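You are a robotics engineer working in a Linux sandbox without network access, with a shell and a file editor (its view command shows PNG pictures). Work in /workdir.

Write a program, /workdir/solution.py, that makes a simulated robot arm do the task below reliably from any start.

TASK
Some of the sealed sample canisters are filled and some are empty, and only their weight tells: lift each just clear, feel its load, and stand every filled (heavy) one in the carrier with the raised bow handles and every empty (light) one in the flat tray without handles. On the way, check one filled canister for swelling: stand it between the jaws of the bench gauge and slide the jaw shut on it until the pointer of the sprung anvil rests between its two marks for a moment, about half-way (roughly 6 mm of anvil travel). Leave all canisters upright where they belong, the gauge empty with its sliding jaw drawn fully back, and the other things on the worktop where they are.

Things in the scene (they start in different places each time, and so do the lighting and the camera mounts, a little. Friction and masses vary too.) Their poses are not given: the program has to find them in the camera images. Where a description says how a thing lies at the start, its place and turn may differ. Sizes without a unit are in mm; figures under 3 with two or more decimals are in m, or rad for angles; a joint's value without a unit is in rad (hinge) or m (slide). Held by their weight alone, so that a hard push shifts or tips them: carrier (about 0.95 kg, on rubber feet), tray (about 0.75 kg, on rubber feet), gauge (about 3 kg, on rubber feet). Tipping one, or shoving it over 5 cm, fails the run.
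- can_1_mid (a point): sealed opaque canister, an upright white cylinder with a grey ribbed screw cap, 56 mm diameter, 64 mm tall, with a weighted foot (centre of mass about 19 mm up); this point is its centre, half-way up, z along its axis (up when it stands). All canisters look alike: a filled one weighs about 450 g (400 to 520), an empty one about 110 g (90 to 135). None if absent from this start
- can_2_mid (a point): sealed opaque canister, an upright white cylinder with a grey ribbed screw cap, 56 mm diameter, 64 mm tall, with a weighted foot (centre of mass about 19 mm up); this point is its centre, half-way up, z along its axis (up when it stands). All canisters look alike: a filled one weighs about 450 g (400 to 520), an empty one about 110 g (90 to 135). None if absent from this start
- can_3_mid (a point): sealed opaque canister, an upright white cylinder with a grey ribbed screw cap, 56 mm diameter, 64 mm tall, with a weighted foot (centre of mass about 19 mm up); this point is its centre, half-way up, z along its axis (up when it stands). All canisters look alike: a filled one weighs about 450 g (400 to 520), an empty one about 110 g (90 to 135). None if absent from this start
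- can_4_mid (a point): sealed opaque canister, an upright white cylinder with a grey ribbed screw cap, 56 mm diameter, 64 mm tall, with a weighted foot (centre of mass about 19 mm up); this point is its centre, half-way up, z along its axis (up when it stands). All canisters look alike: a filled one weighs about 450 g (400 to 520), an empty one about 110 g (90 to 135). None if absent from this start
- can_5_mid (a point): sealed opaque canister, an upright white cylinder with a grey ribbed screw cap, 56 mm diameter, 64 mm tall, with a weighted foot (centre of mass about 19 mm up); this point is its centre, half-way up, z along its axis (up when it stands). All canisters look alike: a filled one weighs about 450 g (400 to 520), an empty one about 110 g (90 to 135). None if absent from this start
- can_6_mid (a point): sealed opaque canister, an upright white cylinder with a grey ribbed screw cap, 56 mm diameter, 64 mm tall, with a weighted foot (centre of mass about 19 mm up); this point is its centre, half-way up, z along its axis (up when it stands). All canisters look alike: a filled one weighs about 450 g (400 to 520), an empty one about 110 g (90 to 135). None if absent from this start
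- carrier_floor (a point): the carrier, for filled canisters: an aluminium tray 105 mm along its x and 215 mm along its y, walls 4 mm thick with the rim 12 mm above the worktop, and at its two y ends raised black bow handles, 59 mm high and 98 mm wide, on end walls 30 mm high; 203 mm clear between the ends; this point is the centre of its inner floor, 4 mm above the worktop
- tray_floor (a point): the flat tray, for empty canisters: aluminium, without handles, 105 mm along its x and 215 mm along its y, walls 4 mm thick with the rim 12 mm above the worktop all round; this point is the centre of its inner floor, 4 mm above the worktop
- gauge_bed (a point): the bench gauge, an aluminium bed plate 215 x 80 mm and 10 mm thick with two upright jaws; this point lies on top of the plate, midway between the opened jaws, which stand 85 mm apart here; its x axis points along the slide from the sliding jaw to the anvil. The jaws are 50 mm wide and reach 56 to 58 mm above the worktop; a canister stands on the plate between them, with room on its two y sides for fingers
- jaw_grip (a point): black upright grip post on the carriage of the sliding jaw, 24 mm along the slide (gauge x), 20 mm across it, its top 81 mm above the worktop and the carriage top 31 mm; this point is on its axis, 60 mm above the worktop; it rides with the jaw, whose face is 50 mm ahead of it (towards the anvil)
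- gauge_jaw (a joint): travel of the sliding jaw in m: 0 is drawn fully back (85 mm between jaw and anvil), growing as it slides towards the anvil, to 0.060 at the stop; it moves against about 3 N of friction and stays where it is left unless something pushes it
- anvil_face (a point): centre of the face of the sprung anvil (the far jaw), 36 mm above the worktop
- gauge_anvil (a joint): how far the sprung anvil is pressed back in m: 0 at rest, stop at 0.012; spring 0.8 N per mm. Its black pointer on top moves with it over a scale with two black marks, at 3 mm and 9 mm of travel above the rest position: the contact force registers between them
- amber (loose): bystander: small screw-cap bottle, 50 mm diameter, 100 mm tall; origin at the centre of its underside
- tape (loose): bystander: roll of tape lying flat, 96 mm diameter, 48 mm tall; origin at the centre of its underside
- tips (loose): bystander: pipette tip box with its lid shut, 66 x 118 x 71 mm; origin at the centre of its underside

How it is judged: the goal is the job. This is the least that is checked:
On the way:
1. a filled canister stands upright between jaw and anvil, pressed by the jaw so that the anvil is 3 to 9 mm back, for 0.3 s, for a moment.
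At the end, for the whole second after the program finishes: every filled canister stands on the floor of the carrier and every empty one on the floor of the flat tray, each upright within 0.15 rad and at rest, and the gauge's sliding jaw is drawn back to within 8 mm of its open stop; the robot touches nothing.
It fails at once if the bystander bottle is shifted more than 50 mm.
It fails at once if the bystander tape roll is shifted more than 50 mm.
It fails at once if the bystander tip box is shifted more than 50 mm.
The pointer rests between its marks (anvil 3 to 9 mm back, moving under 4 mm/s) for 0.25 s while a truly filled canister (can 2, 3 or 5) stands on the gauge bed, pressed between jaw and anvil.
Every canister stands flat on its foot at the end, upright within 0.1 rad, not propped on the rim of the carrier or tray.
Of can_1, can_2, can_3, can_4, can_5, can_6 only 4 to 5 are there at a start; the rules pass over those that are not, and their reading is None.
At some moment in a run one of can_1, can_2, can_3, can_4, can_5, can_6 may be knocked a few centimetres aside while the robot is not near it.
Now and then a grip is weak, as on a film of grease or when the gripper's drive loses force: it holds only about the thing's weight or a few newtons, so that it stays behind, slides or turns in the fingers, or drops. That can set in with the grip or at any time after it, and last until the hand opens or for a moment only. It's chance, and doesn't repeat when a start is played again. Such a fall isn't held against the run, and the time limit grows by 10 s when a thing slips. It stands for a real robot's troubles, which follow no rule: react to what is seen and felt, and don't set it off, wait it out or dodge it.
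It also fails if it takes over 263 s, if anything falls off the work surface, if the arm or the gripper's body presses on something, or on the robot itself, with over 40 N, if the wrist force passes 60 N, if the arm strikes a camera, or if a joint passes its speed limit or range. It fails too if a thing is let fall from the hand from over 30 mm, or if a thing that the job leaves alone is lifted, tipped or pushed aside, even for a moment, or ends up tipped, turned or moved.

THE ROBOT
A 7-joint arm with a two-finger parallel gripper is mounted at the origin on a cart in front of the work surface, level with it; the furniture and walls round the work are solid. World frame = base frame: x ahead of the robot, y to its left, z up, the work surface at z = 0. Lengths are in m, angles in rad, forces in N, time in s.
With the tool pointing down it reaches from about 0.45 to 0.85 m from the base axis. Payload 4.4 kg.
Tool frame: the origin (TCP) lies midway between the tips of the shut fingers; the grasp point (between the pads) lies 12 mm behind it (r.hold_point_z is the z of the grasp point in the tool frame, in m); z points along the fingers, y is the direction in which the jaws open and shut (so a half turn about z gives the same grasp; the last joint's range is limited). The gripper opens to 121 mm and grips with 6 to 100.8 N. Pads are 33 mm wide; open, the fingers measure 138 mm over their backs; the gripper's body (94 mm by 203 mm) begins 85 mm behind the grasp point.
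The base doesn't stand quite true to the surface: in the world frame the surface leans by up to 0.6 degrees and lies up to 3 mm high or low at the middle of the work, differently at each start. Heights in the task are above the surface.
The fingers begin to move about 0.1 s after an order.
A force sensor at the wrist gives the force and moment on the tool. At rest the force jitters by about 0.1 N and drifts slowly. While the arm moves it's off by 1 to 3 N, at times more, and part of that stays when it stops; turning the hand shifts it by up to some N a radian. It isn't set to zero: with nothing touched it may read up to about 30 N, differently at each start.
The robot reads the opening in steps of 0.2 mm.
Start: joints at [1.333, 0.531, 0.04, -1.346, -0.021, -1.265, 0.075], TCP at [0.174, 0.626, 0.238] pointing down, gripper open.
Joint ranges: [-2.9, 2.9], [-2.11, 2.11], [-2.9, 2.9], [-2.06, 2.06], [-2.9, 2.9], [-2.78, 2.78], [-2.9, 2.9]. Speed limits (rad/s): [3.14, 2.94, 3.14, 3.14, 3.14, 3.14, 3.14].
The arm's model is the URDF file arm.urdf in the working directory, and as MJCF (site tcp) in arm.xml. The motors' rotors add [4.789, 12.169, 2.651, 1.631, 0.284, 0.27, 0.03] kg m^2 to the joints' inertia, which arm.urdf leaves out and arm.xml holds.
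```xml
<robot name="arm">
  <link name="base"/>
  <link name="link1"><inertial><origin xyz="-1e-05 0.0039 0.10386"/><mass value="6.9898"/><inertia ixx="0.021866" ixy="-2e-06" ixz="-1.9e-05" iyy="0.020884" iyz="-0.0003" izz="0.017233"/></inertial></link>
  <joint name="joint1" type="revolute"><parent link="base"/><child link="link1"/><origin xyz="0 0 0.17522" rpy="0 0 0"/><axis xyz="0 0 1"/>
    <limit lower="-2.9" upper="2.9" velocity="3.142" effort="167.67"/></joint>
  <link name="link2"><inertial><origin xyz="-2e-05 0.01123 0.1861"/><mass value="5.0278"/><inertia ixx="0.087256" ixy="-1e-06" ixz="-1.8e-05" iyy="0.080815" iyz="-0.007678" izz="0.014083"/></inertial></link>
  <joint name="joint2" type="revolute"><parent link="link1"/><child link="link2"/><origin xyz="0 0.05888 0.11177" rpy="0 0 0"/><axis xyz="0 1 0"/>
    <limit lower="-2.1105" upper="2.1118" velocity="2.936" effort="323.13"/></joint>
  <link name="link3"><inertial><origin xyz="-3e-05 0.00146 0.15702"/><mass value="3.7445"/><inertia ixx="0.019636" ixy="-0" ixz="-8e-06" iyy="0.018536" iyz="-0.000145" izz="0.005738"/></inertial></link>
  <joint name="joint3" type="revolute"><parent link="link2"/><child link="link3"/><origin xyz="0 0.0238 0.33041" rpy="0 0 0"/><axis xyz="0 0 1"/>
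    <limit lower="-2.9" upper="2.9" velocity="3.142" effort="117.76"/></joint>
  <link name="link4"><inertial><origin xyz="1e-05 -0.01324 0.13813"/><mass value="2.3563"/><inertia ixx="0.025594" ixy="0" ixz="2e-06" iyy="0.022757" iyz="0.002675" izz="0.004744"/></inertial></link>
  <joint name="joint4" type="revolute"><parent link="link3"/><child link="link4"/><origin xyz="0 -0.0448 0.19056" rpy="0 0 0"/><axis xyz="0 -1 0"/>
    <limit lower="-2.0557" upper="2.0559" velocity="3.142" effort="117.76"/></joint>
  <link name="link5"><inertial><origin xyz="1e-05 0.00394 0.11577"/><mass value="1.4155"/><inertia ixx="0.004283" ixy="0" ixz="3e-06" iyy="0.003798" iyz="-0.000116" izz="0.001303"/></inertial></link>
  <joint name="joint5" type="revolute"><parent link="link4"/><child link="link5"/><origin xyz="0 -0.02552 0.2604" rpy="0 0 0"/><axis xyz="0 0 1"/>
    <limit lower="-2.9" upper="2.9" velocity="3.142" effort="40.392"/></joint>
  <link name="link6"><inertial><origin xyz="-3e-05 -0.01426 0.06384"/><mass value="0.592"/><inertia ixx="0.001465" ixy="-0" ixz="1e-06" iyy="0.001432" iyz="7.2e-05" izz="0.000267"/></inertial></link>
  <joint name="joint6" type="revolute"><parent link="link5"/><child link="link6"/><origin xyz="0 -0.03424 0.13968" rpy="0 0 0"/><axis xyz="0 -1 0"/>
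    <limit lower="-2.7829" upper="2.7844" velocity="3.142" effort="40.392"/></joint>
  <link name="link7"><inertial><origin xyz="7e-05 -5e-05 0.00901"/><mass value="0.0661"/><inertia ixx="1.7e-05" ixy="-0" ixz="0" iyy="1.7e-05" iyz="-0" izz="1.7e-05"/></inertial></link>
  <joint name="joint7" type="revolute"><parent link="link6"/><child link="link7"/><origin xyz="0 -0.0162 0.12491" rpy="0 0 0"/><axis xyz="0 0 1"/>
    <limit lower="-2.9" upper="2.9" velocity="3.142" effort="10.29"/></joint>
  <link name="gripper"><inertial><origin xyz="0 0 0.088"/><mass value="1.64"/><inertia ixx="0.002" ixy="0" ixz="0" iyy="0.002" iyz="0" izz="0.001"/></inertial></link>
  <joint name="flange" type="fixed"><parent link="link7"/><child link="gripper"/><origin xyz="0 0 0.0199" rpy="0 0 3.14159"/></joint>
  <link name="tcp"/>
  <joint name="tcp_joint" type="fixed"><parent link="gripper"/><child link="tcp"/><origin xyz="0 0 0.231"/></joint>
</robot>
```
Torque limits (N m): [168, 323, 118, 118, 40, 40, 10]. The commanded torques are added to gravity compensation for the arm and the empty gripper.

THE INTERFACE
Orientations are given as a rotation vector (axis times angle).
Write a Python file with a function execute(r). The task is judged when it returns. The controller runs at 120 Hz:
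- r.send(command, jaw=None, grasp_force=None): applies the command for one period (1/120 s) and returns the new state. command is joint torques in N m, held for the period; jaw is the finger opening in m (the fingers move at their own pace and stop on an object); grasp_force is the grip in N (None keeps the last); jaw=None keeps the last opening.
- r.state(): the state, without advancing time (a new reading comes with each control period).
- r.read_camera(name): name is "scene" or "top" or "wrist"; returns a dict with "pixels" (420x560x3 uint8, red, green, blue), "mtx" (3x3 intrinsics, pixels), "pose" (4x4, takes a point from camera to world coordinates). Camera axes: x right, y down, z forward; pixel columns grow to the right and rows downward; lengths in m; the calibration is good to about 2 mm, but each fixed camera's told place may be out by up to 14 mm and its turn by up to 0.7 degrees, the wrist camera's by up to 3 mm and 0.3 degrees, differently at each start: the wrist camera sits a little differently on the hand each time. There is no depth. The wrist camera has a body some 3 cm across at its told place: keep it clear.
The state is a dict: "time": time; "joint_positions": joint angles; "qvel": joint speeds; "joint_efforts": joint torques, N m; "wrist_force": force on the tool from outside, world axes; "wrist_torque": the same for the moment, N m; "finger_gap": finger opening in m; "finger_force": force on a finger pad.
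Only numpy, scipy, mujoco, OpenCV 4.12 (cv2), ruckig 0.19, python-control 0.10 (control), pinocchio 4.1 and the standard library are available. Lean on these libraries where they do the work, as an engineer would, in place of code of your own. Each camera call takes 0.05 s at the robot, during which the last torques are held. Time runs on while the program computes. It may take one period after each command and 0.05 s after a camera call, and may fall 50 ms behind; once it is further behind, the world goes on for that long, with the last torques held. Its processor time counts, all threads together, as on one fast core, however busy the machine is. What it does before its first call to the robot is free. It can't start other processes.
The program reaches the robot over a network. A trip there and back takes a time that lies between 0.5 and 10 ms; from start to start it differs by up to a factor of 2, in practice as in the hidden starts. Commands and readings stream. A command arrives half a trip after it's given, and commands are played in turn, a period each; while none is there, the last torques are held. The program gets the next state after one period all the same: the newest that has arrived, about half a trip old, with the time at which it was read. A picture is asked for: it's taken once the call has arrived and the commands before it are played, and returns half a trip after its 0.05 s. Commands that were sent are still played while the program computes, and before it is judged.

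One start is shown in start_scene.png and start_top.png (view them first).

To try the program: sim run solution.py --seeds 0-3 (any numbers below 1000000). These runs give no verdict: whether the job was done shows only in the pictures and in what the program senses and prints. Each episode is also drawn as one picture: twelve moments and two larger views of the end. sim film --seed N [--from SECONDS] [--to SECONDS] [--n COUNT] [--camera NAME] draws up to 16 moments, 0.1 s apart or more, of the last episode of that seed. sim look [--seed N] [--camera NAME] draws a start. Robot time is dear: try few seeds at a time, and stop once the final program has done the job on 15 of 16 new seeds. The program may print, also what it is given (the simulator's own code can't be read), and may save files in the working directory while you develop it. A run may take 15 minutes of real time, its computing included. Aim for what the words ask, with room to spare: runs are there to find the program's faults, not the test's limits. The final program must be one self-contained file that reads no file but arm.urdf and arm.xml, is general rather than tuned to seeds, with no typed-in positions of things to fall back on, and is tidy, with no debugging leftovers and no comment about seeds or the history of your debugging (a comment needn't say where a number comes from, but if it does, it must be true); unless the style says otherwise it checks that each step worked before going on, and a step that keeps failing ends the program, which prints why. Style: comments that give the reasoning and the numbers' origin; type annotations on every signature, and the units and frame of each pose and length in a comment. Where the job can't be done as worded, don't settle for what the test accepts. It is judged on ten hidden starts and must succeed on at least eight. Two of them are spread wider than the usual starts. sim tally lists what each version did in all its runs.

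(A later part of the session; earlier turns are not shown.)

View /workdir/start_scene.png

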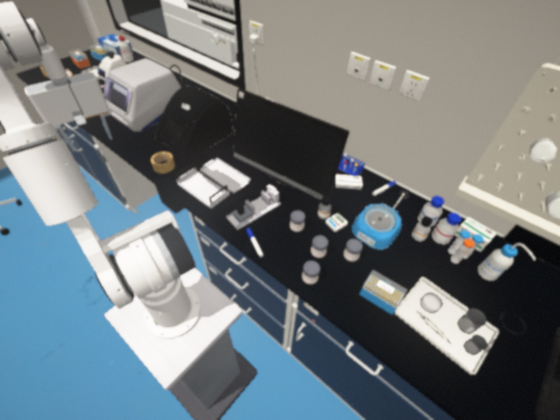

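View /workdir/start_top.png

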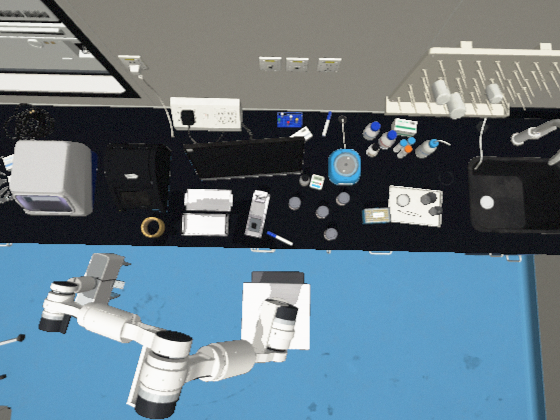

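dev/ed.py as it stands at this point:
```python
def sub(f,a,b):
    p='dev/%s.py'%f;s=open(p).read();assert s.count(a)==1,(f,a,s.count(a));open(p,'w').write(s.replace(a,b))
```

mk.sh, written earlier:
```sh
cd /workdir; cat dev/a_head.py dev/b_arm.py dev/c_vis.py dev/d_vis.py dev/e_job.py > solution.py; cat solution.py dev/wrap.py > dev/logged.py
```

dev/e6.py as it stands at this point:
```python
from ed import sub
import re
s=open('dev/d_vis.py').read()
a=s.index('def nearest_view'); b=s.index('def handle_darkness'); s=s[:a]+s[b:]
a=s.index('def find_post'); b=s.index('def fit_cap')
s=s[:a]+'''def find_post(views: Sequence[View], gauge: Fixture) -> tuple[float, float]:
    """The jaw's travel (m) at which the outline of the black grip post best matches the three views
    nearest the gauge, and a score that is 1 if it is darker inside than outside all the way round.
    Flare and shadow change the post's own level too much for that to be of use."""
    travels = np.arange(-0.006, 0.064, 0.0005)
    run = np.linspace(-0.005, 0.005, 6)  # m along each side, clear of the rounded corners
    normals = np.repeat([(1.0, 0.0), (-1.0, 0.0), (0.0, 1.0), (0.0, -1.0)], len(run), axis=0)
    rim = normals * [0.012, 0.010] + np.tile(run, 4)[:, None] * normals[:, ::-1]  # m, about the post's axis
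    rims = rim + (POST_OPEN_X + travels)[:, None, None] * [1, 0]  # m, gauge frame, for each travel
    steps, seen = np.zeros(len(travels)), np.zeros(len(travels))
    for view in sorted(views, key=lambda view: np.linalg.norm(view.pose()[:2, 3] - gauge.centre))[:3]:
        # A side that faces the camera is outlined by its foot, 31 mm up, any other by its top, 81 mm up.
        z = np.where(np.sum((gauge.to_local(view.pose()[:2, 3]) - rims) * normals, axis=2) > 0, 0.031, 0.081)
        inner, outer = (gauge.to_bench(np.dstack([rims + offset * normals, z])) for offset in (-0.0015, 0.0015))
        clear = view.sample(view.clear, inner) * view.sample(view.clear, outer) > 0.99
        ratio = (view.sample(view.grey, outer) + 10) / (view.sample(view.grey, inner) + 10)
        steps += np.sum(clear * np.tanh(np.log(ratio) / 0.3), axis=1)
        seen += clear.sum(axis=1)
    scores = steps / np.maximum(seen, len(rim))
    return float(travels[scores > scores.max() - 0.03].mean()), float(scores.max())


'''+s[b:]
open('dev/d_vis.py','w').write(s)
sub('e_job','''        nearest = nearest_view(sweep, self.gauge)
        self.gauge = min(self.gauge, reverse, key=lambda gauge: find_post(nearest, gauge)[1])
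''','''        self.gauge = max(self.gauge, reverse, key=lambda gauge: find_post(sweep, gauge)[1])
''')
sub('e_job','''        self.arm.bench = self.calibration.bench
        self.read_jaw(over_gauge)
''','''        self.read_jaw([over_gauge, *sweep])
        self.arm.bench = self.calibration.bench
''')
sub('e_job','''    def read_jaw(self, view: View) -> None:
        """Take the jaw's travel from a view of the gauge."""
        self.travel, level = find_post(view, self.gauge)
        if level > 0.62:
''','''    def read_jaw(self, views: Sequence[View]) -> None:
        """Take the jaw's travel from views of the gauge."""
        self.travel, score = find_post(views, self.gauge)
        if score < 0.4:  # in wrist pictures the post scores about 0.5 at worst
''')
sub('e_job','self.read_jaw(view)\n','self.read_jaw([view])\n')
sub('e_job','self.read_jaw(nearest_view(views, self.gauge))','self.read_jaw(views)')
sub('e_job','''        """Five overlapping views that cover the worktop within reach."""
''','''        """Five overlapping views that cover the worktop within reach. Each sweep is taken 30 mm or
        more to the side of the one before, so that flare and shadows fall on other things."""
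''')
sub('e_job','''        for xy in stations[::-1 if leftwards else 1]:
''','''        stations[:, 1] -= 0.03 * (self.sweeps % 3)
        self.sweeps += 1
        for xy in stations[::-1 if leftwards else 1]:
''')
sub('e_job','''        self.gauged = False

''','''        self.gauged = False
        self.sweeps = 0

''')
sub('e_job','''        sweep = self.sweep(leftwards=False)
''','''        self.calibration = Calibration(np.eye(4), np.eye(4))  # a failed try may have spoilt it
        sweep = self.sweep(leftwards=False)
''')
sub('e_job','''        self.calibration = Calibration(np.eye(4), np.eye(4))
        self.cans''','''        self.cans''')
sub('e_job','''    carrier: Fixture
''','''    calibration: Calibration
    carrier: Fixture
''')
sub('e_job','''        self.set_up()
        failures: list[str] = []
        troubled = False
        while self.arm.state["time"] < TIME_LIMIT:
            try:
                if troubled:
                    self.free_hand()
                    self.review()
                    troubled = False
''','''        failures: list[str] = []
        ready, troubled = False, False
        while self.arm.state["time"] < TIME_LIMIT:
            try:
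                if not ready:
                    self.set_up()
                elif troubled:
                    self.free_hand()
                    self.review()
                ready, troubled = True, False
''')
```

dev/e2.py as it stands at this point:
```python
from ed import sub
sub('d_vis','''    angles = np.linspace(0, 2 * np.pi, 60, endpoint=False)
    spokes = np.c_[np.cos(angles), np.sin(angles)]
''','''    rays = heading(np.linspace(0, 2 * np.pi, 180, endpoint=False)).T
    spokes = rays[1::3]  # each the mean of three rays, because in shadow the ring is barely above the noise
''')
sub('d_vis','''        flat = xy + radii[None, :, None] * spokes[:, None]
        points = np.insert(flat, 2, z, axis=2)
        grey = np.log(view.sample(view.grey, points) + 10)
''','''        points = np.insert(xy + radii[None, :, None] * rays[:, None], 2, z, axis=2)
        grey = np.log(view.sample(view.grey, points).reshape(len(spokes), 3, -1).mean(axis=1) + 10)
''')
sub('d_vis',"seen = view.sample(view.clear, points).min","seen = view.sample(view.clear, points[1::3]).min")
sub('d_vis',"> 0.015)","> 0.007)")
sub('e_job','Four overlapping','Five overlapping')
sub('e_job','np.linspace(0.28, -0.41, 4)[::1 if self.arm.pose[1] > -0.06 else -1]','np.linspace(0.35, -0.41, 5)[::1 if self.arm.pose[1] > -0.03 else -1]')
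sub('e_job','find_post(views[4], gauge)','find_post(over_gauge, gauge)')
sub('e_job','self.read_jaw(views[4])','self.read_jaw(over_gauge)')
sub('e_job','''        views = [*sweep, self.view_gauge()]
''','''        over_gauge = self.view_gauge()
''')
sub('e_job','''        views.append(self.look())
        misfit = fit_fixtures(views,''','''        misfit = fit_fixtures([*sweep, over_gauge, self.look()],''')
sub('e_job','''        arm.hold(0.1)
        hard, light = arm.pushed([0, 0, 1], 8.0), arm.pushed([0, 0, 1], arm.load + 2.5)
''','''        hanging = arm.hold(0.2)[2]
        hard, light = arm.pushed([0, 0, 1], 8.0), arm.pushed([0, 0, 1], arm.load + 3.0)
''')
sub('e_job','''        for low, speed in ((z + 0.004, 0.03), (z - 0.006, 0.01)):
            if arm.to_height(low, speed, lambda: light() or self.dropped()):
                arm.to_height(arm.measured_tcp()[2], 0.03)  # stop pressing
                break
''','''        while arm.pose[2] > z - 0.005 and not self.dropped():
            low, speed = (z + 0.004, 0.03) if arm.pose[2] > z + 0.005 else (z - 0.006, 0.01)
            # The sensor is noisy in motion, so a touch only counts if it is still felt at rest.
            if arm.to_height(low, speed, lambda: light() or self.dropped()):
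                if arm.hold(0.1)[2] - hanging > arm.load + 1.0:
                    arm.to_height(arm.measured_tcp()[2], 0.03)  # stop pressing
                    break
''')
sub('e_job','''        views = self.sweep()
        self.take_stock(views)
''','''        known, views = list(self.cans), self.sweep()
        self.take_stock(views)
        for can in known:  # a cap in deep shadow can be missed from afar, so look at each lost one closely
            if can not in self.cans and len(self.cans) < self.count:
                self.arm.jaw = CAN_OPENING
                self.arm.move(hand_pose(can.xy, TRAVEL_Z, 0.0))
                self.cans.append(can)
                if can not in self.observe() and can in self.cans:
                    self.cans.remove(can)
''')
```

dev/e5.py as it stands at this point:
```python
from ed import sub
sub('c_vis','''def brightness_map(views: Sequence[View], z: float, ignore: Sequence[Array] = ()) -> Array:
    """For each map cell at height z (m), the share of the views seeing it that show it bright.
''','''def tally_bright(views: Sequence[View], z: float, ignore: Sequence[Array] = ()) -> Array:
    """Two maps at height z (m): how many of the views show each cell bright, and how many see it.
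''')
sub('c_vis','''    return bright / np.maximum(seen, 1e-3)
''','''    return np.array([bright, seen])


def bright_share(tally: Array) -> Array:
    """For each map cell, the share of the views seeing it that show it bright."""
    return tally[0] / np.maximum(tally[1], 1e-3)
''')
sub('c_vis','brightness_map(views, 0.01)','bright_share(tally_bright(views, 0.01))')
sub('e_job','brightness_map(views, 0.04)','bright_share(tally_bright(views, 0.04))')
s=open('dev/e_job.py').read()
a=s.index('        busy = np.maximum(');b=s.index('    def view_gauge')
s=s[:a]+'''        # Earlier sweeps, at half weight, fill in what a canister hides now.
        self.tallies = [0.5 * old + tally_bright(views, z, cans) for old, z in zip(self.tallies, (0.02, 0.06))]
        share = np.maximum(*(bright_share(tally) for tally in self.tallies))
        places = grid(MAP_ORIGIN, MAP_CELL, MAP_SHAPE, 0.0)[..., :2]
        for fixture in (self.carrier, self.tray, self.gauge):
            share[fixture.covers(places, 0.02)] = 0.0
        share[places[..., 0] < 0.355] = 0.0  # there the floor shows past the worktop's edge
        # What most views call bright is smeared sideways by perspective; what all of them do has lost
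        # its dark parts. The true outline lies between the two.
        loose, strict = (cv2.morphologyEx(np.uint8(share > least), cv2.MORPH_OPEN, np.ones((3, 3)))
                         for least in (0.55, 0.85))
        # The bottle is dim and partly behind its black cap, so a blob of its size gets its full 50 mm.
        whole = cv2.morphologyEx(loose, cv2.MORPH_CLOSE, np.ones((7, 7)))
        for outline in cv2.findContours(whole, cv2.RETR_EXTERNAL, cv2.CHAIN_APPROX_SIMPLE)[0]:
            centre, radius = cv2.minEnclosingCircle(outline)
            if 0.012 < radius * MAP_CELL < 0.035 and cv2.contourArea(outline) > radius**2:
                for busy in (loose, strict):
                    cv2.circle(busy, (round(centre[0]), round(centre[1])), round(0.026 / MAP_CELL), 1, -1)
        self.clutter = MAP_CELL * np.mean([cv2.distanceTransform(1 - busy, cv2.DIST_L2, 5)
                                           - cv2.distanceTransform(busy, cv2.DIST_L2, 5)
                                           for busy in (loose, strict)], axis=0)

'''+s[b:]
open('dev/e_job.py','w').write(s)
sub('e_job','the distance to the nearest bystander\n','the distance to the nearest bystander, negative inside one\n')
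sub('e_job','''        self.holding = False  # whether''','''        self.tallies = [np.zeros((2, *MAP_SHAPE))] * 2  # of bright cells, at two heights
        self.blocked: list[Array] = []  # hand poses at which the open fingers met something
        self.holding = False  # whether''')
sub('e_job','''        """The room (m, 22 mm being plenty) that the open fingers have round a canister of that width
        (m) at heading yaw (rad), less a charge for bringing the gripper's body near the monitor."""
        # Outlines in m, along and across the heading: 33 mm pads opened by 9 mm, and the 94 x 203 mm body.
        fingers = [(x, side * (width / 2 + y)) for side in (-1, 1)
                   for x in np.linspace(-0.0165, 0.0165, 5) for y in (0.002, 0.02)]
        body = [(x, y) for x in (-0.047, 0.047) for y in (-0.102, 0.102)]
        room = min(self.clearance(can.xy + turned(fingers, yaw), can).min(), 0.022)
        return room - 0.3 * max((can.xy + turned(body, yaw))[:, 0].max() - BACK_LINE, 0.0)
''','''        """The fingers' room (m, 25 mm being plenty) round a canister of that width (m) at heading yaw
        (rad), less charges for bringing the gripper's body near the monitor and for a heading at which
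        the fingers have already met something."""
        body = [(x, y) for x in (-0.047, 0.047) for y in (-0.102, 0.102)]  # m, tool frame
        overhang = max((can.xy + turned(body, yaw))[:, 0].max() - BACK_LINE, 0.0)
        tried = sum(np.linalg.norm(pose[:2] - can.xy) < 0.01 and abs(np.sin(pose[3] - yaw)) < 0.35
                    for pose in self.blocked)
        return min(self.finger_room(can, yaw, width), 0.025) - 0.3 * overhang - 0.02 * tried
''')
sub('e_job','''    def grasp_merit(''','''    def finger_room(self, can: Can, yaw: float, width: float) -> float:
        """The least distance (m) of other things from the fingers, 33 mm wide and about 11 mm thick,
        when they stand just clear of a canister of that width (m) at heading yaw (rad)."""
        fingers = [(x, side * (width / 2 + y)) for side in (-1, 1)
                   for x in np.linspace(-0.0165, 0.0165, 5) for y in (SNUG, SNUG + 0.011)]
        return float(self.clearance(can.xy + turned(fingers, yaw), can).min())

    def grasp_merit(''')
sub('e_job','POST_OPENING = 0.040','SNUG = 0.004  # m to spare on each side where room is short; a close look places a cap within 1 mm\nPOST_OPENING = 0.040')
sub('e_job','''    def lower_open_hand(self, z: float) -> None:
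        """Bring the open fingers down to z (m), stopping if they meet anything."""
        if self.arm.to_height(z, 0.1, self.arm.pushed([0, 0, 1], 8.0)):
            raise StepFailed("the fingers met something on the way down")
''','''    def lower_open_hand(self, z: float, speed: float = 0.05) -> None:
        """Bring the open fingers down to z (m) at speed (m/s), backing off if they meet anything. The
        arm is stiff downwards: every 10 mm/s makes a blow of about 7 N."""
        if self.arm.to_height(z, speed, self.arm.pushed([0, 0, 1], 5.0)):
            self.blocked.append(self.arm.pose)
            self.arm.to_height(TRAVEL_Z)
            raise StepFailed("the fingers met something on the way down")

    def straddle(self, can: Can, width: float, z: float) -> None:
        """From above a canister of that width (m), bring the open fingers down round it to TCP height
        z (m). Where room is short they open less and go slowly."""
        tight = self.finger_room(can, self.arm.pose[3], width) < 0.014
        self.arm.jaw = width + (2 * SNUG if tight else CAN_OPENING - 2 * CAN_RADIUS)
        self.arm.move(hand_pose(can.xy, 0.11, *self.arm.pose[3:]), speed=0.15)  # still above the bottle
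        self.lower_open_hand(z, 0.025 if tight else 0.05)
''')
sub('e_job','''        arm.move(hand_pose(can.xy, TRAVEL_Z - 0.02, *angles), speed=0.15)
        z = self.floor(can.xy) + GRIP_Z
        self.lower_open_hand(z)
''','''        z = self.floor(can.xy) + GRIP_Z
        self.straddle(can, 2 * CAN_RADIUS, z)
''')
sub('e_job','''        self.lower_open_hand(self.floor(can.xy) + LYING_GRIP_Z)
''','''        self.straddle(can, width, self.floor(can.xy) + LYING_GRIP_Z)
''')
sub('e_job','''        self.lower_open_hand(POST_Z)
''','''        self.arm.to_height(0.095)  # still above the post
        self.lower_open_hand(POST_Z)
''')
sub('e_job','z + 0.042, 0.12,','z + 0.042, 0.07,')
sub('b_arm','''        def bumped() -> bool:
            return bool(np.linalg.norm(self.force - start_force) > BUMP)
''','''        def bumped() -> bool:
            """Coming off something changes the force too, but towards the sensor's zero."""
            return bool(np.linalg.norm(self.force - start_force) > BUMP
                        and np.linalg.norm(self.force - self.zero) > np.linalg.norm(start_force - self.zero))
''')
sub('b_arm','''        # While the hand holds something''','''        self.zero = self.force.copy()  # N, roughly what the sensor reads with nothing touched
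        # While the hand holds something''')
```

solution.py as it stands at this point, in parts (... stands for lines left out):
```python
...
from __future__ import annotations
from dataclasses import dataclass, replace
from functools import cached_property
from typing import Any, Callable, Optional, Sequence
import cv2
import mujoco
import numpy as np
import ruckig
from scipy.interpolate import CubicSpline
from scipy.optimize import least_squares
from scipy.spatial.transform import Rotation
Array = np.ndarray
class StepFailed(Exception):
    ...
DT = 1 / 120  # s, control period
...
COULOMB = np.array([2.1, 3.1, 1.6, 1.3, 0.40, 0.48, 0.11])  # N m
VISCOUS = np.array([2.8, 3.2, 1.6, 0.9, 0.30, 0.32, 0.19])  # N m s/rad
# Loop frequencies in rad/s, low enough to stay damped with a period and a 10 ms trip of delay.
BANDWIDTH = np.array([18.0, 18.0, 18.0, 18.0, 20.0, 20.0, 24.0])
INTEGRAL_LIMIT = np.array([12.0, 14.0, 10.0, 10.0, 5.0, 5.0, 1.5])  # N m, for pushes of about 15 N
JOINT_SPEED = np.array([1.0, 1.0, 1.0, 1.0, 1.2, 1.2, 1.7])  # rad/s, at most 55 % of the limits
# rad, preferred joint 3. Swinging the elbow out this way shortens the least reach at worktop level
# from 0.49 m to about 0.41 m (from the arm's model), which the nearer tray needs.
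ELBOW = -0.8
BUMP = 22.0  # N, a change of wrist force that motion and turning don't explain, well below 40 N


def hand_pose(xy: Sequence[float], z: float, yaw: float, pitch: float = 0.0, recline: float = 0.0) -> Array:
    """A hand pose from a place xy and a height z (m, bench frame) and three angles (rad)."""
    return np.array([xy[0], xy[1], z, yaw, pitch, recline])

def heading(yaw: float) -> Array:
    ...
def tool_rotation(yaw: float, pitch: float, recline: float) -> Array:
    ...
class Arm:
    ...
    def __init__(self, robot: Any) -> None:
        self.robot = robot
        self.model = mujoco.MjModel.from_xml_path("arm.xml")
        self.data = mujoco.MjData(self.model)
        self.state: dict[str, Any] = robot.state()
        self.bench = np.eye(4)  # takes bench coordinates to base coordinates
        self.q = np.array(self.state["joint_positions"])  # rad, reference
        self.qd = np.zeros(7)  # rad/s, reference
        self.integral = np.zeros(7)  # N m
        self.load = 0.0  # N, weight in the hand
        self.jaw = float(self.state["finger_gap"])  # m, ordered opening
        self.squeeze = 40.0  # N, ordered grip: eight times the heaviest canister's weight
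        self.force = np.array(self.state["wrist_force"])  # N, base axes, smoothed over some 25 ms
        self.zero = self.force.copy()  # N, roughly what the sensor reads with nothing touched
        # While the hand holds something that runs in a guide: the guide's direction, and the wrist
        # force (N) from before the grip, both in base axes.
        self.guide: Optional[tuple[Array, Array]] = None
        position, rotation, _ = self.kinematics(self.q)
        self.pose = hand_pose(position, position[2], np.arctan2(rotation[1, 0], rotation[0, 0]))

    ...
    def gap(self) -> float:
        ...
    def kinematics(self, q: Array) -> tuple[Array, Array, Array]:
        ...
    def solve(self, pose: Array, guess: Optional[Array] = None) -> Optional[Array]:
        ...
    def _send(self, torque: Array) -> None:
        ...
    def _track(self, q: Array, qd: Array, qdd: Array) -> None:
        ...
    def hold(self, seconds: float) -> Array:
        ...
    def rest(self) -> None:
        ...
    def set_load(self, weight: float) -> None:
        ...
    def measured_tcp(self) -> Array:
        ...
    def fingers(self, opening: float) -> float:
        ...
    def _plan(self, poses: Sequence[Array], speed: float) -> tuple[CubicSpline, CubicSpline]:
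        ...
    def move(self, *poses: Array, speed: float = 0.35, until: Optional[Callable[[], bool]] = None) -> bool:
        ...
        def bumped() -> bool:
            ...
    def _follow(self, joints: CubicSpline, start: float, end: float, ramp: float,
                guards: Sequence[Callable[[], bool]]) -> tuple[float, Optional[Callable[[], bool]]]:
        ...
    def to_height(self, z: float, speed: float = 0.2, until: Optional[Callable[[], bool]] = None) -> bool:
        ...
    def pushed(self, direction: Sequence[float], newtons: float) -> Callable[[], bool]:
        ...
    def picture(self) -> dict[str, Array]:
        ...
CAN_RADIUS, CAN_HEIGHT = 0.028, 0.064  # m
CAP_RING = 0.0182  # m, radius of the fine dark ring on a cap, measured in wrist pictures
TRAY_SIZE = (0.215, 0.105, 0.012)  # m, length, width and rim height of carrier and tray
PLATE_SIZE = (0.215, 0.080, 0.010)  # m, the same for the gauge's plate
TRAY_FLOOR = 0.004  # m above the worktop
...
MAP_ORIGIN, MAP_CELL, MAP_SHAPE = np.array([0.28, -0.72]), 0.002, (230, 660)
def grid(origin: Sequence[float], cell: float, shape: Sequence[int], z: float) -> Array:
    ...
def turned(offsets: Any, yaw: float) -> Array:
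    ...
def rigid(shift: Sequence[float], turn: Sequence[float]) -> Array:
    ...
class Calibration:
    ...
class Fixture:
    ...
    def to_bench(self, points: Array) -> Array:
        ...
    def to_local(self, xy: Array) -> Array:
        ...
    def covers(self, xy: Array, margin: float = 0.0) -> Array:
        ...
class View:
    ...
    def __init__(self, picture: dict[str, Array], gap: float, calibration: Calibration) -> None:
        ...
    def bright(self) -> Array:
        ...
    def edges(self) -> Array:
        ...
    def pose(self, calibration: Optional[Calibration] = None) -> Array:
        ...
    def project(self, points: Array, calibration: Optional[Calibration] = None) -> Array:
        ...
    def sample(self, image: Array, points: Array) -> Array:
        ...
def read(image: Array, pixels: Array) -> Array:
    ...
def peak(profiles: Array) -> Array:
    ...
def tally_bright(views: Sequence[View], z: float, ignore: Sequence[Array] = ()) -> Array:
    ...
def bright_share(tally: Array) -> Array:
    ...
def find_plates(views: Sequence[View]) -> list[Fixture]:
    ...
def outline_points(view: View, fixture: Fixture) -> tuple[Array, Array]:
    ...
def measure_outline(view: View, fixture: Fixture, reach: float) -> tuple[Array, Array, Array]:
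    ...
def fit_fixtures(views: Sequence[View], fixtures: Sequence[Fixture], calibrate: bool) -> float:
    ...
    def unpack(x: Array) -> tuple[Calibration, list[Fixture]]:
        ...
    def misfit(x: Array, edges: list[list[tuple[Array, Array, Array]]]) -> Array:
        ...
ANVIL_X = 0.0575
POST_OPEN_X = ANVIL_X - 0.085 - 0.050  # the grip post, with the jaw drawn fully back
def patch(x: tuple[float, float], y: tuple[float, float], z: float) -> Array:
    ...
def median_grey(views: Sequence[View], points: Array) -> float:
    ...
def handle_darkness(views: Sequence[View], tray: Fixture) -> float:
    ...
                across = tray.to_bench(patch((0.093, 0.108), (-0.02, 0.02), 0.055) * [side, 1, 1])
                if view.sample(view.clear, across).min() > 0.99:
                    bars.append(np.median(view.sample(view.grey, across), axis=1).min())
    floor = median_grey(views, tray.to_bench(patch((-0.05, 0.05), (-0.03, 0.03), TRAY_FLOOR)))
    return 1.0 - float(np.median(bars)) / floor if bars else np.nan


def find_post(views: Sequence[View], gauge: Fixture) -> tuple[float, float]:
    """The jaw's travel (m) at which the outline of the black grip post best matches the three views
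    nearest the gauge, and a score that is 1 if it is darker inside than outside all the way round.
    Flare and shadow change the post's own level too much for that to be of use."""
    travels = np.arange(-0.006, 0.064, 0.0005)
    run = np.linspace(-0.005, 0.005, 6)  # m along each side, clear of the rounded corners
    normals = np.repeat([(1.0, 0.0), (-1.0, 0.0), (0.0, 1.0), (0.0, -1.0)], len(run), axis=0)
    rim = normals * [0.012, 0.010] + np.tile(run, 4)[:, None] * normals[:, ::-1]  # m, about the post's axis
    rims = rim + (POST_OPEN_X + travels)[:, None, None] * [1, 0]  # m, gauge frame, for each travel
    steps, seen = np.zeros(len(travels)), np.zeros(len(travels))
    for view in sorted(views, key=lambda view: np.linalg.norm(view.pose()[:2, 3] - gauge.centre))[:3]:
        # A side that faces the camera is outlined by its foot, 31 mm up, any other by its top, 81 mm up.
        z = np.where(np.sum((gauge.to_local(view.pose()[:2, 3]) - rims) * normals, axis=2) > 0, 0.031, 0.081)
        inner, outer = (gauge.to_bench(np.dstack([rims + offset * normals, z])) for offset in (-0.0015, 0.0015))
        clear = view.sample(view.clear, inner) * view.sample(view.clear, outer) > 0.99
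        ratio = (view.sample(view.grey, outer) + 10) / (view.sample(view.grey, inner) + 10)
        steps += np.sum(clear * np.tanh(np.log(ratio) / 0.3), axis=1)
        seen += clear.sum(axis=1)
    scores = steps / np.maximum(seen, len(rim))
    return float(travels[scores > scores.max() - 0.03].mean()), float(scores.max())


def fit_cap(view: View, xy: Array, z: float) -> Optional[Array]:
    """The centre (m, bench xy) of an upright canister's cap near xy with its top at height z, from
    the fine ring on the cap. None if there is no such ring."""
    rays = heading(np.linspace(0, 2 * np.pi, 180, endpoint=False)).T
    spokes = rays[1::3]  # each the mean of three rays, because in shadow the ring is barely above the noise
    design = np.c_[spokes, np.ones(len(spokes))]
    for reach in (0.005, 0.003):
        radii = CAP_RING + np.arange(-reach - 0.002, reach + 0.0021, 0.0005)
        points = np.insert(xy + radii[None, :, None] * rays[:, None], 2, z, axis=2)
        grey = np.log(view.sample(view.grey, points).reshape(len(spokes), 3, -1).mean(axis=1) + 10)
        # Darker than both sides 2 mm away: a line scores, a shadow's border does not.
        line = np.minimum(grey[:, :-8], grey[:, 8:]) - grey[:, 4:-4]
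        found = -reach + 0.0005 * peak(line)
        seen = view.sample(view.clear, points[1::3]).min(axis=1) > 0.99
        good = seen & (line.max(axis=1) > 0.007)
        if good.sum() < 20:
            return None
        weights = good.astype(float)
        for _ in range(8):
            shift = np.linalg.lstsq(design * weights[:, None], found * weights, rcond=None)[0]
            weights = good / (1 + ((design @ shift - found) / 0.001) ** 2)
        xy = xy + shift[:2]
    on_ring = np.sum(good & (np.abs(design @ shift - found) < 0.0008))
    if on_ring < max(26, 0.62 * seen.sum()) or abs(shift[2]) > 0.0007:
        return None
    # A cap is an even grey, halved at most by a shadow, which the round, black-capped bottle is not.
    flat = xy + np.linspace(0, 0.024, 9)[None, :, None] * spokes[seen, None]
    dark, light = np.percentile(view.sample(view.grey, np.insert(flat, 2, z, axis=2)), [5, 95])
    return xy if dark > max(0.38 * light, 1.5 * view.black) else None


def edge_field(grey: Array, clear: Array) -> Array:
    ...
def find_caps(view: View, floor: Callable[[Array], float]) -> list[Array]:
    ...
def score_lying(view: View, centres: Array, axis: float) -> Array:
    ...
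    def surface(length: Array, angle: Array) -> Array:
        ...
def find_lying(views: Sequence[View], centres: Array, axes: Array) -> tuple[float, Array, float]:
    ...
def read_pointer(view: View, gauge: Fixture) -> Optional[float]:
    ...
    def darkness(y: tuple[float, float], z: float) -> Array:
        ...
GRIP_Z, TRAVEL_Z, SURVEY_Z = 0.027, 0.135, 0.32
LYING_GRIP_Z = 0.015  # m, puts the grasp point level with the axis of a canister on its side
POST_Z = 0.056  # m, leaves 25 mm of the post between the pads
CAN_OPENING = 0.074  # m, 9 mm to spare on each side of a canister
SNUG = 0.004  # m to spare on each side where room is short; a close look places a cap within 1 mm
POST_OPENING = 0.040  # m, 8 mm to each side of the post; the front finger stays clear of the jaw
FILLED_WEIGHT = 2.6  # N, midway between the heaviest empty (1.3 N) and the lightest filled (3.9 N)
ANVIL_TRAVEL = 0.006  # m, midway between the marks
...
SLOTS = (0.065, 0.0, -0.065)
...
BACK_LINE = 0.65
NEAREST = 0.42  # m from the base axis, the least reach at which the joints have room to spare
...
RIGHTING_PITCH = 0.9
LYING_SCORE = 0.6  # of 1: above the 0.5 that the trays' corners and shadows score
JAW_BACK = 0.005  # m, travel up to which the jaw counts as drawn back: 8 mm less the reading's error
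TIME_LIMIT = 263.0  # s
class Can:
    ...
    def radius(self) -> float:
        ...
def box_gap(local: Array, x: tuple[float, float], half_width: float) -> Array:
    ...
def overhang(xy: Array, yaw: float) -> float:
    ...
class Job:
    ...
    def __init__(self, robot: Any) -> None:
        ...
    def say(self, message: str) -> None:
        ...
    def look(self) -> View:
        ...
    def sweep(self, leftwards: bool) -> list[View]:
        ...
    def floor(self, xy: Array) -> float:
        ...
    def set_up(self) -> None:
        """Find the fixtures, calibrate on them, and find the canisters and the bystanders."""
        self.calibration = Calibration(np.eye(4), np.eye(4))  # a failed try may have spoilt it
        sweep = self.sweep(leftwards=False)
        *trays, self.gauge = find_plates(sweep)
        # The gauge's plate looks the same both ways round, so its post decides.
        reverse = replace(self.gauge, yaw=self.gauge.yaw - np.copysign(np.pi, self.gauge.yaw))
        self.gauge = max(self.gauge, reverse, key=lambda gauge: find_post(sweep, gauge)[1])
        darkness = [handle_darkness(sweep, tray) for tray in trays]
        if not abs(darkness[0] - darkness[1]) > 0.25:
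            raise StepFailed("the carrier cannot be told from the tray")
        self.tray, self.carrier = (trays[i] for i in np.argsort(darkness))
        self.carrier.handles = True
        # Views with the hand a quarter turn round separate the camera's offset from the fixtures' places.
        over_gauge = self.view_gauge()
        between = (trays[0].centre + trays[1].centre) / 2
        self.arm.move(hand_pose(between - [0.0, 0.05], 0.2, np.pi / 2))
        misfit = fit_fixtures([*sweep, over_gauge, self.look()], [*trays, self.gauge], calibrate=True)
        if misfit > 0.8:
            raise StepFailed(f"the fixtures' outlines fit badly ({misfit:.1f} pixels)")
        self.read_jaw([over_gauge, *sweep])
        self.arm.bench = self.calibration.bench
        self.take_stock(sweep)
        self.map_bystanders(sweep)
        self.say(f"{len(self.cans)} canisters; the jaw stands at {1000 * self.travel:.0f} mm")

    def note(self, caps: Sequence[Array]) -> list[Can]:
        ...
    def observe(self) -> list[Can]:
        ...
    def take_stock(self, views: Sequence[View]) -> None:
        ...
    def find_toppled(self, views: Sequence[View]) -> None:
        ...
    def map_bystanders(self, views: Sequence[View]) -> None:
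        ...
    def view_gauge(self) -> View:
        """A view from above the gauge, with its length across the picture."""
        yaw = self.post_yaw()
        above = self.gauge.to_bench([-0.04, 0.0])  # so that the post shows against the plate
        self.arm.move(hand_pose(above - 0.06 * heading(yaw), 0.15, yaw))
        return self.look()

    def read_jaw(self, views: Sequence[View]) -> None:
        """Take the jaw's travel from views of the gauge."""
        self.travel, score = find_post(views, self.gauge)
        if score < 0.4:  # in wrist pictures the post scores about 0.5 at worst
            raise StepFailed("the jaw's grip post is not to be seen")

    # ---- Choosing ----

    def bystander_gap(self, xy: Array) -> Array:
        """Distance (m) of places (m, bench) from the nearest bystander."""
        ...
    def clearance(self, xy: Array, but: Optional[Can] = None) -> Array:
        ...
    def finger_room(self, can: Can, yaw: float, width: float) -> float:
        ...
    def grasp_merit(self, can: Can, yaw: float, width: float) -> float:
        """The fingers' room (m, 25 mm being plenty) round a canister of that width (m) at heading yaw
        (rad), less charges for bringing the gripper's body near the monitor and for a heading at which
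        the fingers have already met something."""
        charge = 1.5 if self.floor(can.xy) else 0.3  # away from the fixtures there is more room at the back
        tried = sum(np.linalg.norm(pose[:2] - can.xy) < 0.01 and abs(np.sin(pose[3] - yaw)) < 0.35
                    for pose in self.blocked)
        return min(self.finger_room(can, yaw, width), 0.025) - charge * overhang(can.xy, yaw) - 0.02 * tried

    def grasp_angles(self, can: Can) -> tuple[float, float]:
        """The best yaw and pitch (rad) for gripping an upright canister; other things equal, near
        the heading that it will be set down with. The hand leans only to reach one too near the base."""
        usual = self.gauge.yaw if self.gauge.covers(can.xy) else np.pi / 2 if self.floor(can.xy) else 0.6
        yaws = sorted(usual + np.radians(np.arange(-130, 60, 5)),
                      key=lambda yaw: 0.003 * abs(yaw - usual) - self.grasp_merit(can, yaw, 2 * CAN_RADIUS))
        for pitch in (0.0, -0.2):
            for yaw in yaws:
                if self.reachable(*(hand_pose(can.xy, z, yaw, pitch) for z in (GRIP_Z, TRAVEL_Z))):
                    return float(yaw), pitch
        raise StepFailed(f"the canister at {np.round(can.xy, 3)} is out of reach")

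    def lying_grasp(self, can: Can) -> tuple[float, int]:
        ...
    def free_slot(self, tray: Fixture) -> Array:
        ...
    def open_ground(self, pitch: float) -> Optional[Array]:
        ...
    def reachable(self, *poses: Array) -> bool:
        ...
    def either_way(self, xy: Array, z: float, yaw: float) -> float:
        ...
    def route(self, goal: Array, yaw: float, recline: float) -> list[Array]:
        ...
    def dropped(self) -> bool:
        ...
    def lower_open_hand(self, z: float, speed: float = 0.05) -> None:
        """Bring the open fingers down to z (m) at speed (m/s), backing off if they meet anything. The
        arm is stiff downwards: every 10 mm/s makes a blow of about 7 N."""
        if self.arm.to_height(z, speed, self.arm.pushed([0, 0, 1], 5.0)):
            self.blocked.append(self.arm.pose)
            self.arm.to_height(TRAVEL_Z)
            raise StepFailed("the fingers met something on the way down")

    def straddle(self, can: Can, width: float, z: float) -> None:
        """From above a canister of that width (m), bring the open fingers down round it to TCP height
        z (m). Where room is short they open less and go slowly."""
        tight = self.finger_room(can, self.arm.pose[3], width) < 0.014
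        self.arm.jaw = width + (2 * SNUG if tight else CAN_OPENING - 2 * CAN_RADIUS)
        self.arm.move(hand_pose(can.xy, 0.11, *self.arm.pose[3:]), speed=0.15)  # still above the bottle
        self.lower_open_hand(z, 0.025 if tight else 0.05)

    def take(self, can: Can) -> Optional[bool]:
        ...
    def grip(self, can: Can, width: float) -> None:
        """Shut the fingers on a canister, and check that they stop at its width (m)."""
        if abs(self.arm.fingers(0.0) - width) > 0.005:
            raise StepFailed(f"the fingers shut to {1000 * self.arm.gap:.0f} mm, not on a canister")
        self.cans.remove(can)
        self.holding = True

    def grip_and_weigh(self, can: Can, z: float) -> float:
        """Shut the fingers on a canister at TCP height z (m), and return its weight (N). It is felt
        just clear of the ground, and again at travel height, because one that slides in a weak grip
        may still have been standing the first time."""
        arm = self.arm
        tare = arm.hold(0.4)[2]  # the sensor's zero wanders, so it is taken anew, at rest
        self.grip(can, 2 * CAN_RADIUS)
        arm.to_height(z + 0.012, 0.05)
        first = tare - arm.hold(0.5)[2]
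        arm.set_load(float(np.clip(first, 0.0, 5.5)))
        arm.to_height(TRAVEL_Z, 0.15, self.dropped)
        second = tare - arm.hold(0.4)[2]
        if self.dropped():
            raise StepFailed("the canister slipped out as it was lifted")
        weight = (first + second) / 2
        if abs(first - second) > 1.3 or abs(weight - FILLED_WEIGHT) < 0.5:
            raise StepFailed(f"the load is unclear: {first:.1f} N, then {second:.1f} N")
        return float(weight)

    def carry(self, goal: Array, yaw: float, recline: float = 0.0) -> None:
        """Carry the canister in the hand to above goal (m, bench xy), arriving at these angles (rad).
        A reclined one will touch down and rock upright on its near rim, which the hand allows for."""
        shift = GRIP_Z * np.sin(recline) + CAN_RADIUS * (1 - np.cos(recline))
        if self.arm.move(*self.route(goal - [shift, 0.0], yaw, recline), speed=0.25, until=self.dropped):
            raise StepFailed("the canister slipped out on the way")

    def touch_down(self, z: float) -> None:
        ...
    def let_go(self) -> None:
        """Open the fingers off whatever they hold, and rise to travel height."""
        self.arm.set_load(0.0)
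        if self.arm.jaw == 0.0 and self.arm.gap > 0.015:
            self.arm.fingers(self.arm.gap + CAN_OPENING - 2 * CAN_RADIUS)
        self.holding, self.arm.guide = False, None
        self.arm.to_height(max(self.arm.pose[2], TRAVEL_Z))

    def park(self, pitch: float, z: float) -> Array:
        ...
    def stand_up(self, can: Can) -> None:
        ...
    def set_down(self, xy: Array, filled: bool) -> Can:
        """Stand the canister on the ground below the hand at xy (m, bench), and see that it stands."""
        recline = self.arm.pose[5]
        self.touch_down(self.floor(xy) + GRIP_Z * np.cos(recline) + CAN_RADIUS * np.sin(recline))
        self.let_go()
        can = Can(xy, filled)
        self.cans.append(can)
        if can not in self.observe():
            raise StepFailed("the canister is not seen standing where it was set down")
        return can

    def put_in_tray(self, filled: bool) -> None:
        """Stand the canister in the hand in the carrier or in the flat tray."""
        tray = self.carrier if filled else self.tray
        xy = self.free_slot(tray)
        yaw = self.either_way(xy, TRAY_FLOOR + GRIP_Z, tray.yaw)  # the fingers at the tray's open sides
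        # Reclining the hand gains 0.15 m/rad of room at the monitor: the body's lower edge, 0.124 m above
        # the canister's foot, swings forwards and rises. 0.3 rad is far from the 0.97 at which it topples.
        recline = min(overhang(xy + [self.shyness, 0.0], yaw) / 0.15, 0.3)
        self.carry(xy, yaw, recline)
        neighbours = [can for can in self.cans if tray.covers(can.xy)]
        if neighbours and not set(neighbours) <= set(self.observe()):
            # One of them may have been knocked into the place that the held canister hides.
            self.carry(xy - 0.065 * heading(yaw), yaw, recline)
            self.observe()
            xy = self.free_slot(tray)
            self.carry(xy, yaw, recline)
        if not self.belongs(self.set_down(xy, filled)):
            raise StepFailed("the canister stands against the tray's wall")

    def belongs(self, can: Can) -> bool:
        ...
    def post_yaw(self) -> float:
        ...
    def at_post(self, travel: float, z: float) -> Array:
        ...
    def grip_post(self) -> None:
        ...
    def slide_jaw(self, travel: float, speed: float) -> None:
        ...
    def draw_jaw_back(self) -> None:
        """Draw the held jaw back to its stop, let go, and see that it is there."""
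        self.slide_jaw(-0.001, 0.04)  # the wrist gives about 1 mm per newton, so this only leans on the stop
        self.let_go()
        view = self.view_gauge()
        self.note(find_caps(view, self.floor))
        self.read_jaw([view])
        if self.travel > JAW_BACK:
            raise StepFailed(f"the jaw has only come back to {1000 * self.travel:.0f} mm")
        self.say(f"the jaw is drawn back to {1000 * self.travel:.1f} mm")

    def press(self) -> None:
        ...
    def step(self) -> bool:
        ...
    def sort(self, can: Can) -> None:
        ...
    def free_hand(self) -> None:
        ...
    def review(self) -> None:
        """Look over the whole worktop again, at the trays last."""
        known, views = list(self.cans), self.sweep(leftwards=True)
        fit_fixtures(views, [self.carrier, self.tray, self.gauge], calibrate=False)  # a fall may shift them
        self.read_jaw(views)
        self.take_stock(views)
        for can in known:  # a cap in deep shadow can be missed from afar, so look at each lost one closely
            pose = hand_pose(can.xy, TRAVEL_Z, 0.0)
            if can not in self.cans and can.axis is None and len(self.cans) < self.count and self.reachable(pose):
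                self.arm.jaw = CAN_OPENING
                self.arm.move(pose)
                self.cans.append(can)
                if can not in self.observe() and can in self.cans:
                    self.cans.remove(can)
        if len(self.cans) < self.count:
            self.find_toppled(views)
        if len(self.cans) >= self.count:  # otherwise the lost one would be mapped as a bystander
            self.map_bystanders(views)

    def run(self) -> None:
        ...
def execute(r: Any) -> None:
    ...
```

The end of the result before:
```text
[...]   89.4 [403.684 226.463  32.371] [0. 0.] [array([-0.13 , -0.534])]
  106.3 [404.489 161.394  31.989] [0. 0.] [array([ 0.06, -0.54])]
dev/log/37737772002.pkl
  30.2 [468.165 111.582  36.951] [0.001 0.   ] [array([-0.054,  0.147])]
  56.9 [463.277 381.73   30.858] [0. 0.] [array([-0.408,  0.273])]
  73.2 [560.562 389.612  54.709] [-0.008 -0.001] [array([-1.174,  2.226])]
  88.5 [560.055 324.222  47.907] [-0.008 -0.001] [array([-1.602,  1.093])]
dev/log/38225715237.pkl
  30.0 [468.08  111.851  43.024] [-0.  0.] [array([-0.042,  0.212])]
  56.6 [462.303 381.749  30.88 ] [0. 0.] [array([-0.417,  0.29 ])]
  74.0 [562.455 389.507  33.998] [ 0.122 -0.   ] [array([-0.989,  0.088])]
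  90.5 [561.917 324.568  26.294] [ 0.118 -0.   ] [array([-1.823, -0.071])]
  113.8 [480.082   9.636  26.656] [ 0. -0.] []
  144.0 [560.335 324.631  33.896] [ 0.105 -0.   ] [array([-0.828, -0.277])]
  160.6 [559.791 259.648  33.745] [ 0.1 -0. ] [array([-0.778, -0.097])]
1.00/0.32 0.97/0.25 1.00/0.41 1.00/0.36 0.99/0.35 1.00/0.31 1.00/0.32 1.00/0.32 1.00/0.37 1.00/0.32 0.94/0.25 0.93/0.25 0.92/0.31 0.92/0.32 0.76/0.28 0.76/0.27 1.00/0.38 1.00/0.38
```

```bash
cd /workdir && cat > dev/e8.py <<'EOF'
from ed import sub
s=open('dev/d_vis.py').read()
a=s.index('def find_post'); b=s.index('def fit_cap')
s=s[:a]+'''def find_post(view: View, gauge: Fixture) -> tuple[float, float]:
    """The jaw's travel (m) at which the outline of the black grip post best matches a close view, and
    a score that is 1 if it is darker inside than outside all the way round. Flare and shadow change
    the post's own level too much for that to be of use."""
    travels = np.arange(-0.006, 0.064, 0.0005)
    run = np.linspace(-0.005, 0.005, 6)  # m along each side, clear of the rounded corners
    normals = np.repeat([(1.0, 0.0), (-1.0, 0.0), (0.0, 1.0), (0.0, -1.0)], len(run), axis=0)
    rim = normals * [0.012, 0.010] + np.tile(run, 4)[:, None] * normals[:, ::-1]  # m, about the post's axis
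    rims = rim + (POST_OPEN_X + travels)[:, None, None] * [1, 0]  # m, gauge frame, for each travel
    # A side that faces the camera is outlined by its foot, 31 mm up, any other by its top, 81 mm up.
    z = np.where(np.sum((gauge.to_local(view.pose()[:2, 3]) - rims) * normals, axis=2) > 0, 0.031, 0.081)
    inner, outer = (view.sample(view.grey, gauge.to_bench(np.dstack([rims + offset * normals, z]))) + 10
                    for offset in (-0.0015, 0.0015))
    scores = np.tanh(np.log(outer / inner) / 0.3).mean(axis=1)
    return float(travels[scores > scores.max() - 0.03].mean()), float(scores.max())


'''+s[b:]
open('dev/d_vis.py','w').write(s)
sub('e_job','''        # The gauge's plate looks the same both ways round, so its post decides.
        reverse = replace(self.gauge, yaw=self.gauge.yaw - np.copysign(np.pi, self.gauge.yaw))
        self.gauge = max(self.gauge, reverse, key=lambda gauge: find_post(sweep, gauge)[1])
''','')
sub('e_job','''        misfit = fit_fixtures([*sweep, over_gauge, self.look()], [*trays, self.gauge], calibrate=True)
''','''        views = [*sweep, over_gauge, self.look()]
        misfit = fit_fixtures(views, [*trays, self.gauge], calibrate=True)
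        # The gauge's plate looks the same both ways round, so its post decides.
        reverse = replace(self.gauge, yaw=self.gauge.yaw - np.copysign(np.pi, self.gauge.yaw))
        if find_post(over_gauge, reverse)[1] > find_post(over_gauge, self.gauge)[1]:
            self.gauge = reverse
            misfit = fit_fixtures(views, [*trays, self.gauge], calibrate=True)
''')
sub('e_job','self.read_jaw([over_gauge, *sweep])','self.read_jaw(over_gauge)')
sub('e_job','''    def read_jaw(self, views: Sequence[View]) -> None:
        """Take the jaw's travel from views of the gauge."""
        self.travel, score = find_post(views, self.gauge)
        if score < 0.4:  # in wrist pictures the post scores about 0.5 at worst
''','''    def read_jaw(self, view: View) -> None:
        """Take the jaw's travel from a close view of the gauge."""
        self.travel, score = find_post(view, self.gauge)
        if score < 0.5:  # in wrist pictures the post scores 0.75 under flare, the anvil about 0.4
''')
sub('e_job','self.read_jaw([view])','self.read_jaw(view)')
sub('e_job','''        known, views = list(self.cans), self.sweep(leftwards=True)
        fit_fixtures(views, [self.carrier, self.tray, self.gauge], calibrate=False)  # a fall may shift them
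        self.read_jaw(views)
''','''        known, over_gauge, views = list(self.cans), self.view_gauge(), self.sweep(leftwards=True)
        # A falling canister may have shifted the fixtures.
        fit_fixtures([over_gauge, *views], [self.carrier, self.tray, self.gauge], calibrate=False)
        self.read_jaw(over_gauge)
''')
sub('e_job','''arriving at these angles (rad).
        A reclined one will touch down and rock upright on its near rim, which the hand allows for."""
        shift = GRIP_Z * np.sin(recline) + CAN_RADIUS * (1 - np.cos(recline))
        if self.arm.move(*self.route(goal - [shift, 0.0], yaw, recline), speed''','''arriving at these angles (rad)."""
        if self.arm.move(*self.route(goal, yaw, recline), speed''')
sub('e_job','''        # Reclining the hand gains 0.15 m/rad of room at the monitor: the body's lower edge, 0.124 m above
        # the canister's foot, swings forwards and rises. 0.3 rad is far from the 0.97 at which it topples.
        recline = min(overhang(xy + [self.shyness, 0.0], yaw) / 0.15, 0.3)
''','''        recline = self.recline_at(xy, yaw)
''')
sub('e_job','''    def grasp_angles(self, can: Can) -> tuple[float, float]:
        """The best yaw and pitch (rad) for gripping an upright canister; other things equal, near
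        the heading that it will be set down with. The hand leans only to reach one too near the base."""
''','''    def recline_at(self, xy: Array, yaw: float) -> float:
        """The recline (rad) that keeps the gripper's body off the monitor at xy (m, bench) in a tray.
        The body's lower edge, 97 mm above the TCP, swings away and rises, which gains 0.12 m/rad. A
        canister let go at the most allowed, 0.3 rad, rocks upright; it only topples beyond 0.97."""
        return min(overhang(xy + [self.shyness, 0.0], yaw) / 0.12, 0.3)

    def grasp_angles(self, can: Can) -> tuple[float, float, float]:
        """The best yaw, pitch and recline (rad) for gripping an upright canister; other things equal,
        near the heading that it will be set down with. The hand pitches only for one too near the base."""
''')
sub('e_job','''                if self.reachable(*(hand_pose(can.xy, z, yaw, pitch) for z in (GRIP_Z, TRAVEL_Z))):
                    return float(yaw), pitch
''','''                angles = float(yaw), pitch, self.recline_at(can.xy, yaw) if self.floor(can.xy) else 0.0
                if self.reachable(*(hand_pose(can.xy, z, *angles) for z in (GRIP_Z, TRAVEL_Z))):
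                    return angles
''')
sub('e_job','''        charge = 1.5 if self.floor(can.xy) else 0.3  # away from the fixtures there is more room at the back
''','')
sub('e_job','- charge * overhang','- 0.3 * overhang')
sub('e_job','''        tight = self.finger_room(can, self.arm.pose[3], width) < 0.014
        self.arm.jaw = width + (2 * SNUG if tight else CAN_OPENING - 2 * CAN_RADIUS)
        self.arm.move(hand_pose(can.xy, 0.11, *self.arm.pose[3:]), speed=0.15)  # still above the bottle
''','''        tight = self.finger_room(can, self.arm.pose[3], width) < 0.014
        slant = (CAN_HEIGHT - GRIP_Z) * self.arm.pose[5]  # m by which reclined fingers lean over the cap
        self.arm.jaw = width + slant + (2 * SNUG if tight else CAN_OPENING - 2 * CAN_RADIUS)
        above = hand_pose(can.xy + [slant / 2, 0.0], 0.11, *self.arm.pose[3:])  # still above the bottle
        self.arm.move(above, speed=0.15)
''')
sub('e_job','''        self.grip(can, 2 * CAN_RADIUS)
        arm.to_height(z + 0.012, 0.05)
        first = tare - arm.hold(0.5)[2]
''','''        # Reclined fingers lever the standing canister against the ground, so they grip gently at first.
        arm.squeeze = GENTLE_GRIP if arm.pose[5] > 0.02 else FIRM_GRIP
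        self.grip(can, 2 * CAN_RADIUS + (CAN_HEIGHT - GRIP_Z) * arm.pose[5] / 2)
        arm.to_height(z + 0.012 + CAN_RADIUS * arm.pose[5], 0.05)
        arm.squeeze = FIRM_GRIP
        first = tare - arm.hold(0.5)[2]
''')
sub('e_job','''        if abs(self.arm.fingers(0.0) - width) > 0.005:''','''        if abs(self.arm.fingers(0.0) - width) > 0.006:''')
sub('e_job','''        self.holding, self.arm.guide = False, None
''','''        self.holding, self.arm.guide, self.arm.squeeze = False, None, FIRM_GRIP
''')
sub('b_arm','''        self.squeeze = 40.0  # N, ordered grip: eight times the heaviest canister's weight
''','''        self.squeeze = FIRM_GRIP  # N, ordered grip
''')
sub('b_arm','''BUMP = 22.0''','''FIRM_GRIP, GENTLE_GRIP = 40.0, 13.0  # N, about 8 and 2.5 times the heaviest canister's weight
BUMP = 22.0''')
sub('e_job','''        if self.arm.to_height(z, speed, self.arm.pushed([0, 0, 1], 5.0)):
''','''        below, behind = self.arm.pushed([0, 0, 1], 5.0), self.arm.pushed([-1, 0, 0], 7.0)
        if self.arm.to_height(z, speed, lambda: below() or behind()):
''')
sub('e_job','''        can = Can(xy, filled)
        self.cans.append(can)
        if can not in self.observe():
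            raise StepFailed("the canister is not seen standing where it was set down")
        return can
''','''        caps = find_caps(self.look(), self.floor)
        near = [cap for cap in caps if np.linalg.norm(cap - xy) < 0.012]  # it may rock a little aside
        can = Can(near[0] if near else xy, filled)
        self.cans.append(can)
        self.note(caps)
        if not near:
            raise StepFailed("the canister is not seen standing where it was set down")
        return can
''')
EOF
python dev/e8.py && sh dev/mk.sh && awk 'length>120' solution.py
python - <<'EOF'
# test build: strong recline at the far tray, and every canister there is gripped again once
s=open('dev/logged.py').read()
s+='''
_put=Job.put_in_tray; _n=[0]
def put(self, filled):
    tray=self.carrier if filled else self.tray
    far=tray.centre[0]==max(self.carrier.centre[0],self.tray.centre[0])
    self.shyness=max(0.0,0.578-(tray.centre[0]-0.013)) if far and tray.centre[0]<0.57 else 0.0
    _put(self, filled)
    if far and sum(bool(tray.covers(c.xy)) for c in self.cans)==2 and _n[0]<1:
        _n[0]+=1; self.cans[-1].filled=None; self.say("inject regrip, recline %.2f"%self.arm.pose[5])
Job.put_in_tray=put
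'''
open('dev/inj2.py','w').write(s)
EOF
sim run dev/inj2.py --seeds 415,403
```

```text
seed 415: ran (131.92 s, 1.25 s of it while the program computed)
  peaks (forces smoothed over 0.04 s; joint_speed as a share of its limit): {'wrist_N': 9.46, 'joint_speed': 0.54}
  printed:
      10.8 s  4 canisters; the jaw stands at 29 mm
      18.3 s  the jaw is drawn back to -0.2 mm
      25.3 s  filled canister, 4.7 N
      38.7 s  the pointer shows 6.0 mm
      43.5 s  the jaw is drawn back to -0.2 mm
      51.9 s  filled canister, 4.9 N
      61.1 s  the canister has moved
      68.1 s  empty canister, 1.2 N
      84.1 s  empty canister, 0.9 N
      92.3 s  inject regrip, recline 0.15
      98.4 s  empty canister, 1.0 N
     112.7 s  empty canister, 1.3 N
     129.9 s  done: 1 filled in the carrier, 3 empty in the tray
    dev/log/38571681355.pkl
seed 403: ran (148.93 s, 1.83 s of it while the program computed)
  peaks (forces smoothed over 0.04 s; joint_speed as a share of its limit): {'wrist_N': 11.51, 'joint_speed': 0.54}
  printed:
      10.7 s  4 canisters; the jaw stands at 25 mm
      18.7 s  the jaw is drawn back to -0.2 mm
      25.4 s  filled canister, 4.2 N
      38.4 s  the pointer shows 5.7 mm
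      43.1 s  the jaw is drawn back to 0.0 mm
      51.5 s  filled canister, 3.9 N
      67.4 s  filled canister, 4.4 N
      76.0 s  inject regrip, recline 0.26
      82.2 s  filled canister, 4.4 N
      95.2 s  the canister slipped out as it was lifted
     112.3 s  filled canister, 4.5 N
     128.7 s  empty canister, 1.1 N
     146.8 s  done: 3 filled in the carrier, 1 empty in the tray
    dev/log/38646980252.pkl
seed 403 drawn, picture: /workdir/pics/film_65_403.png
seed 415 drawn, picture: /workdir/pics/film_65_415.png
2 run
```

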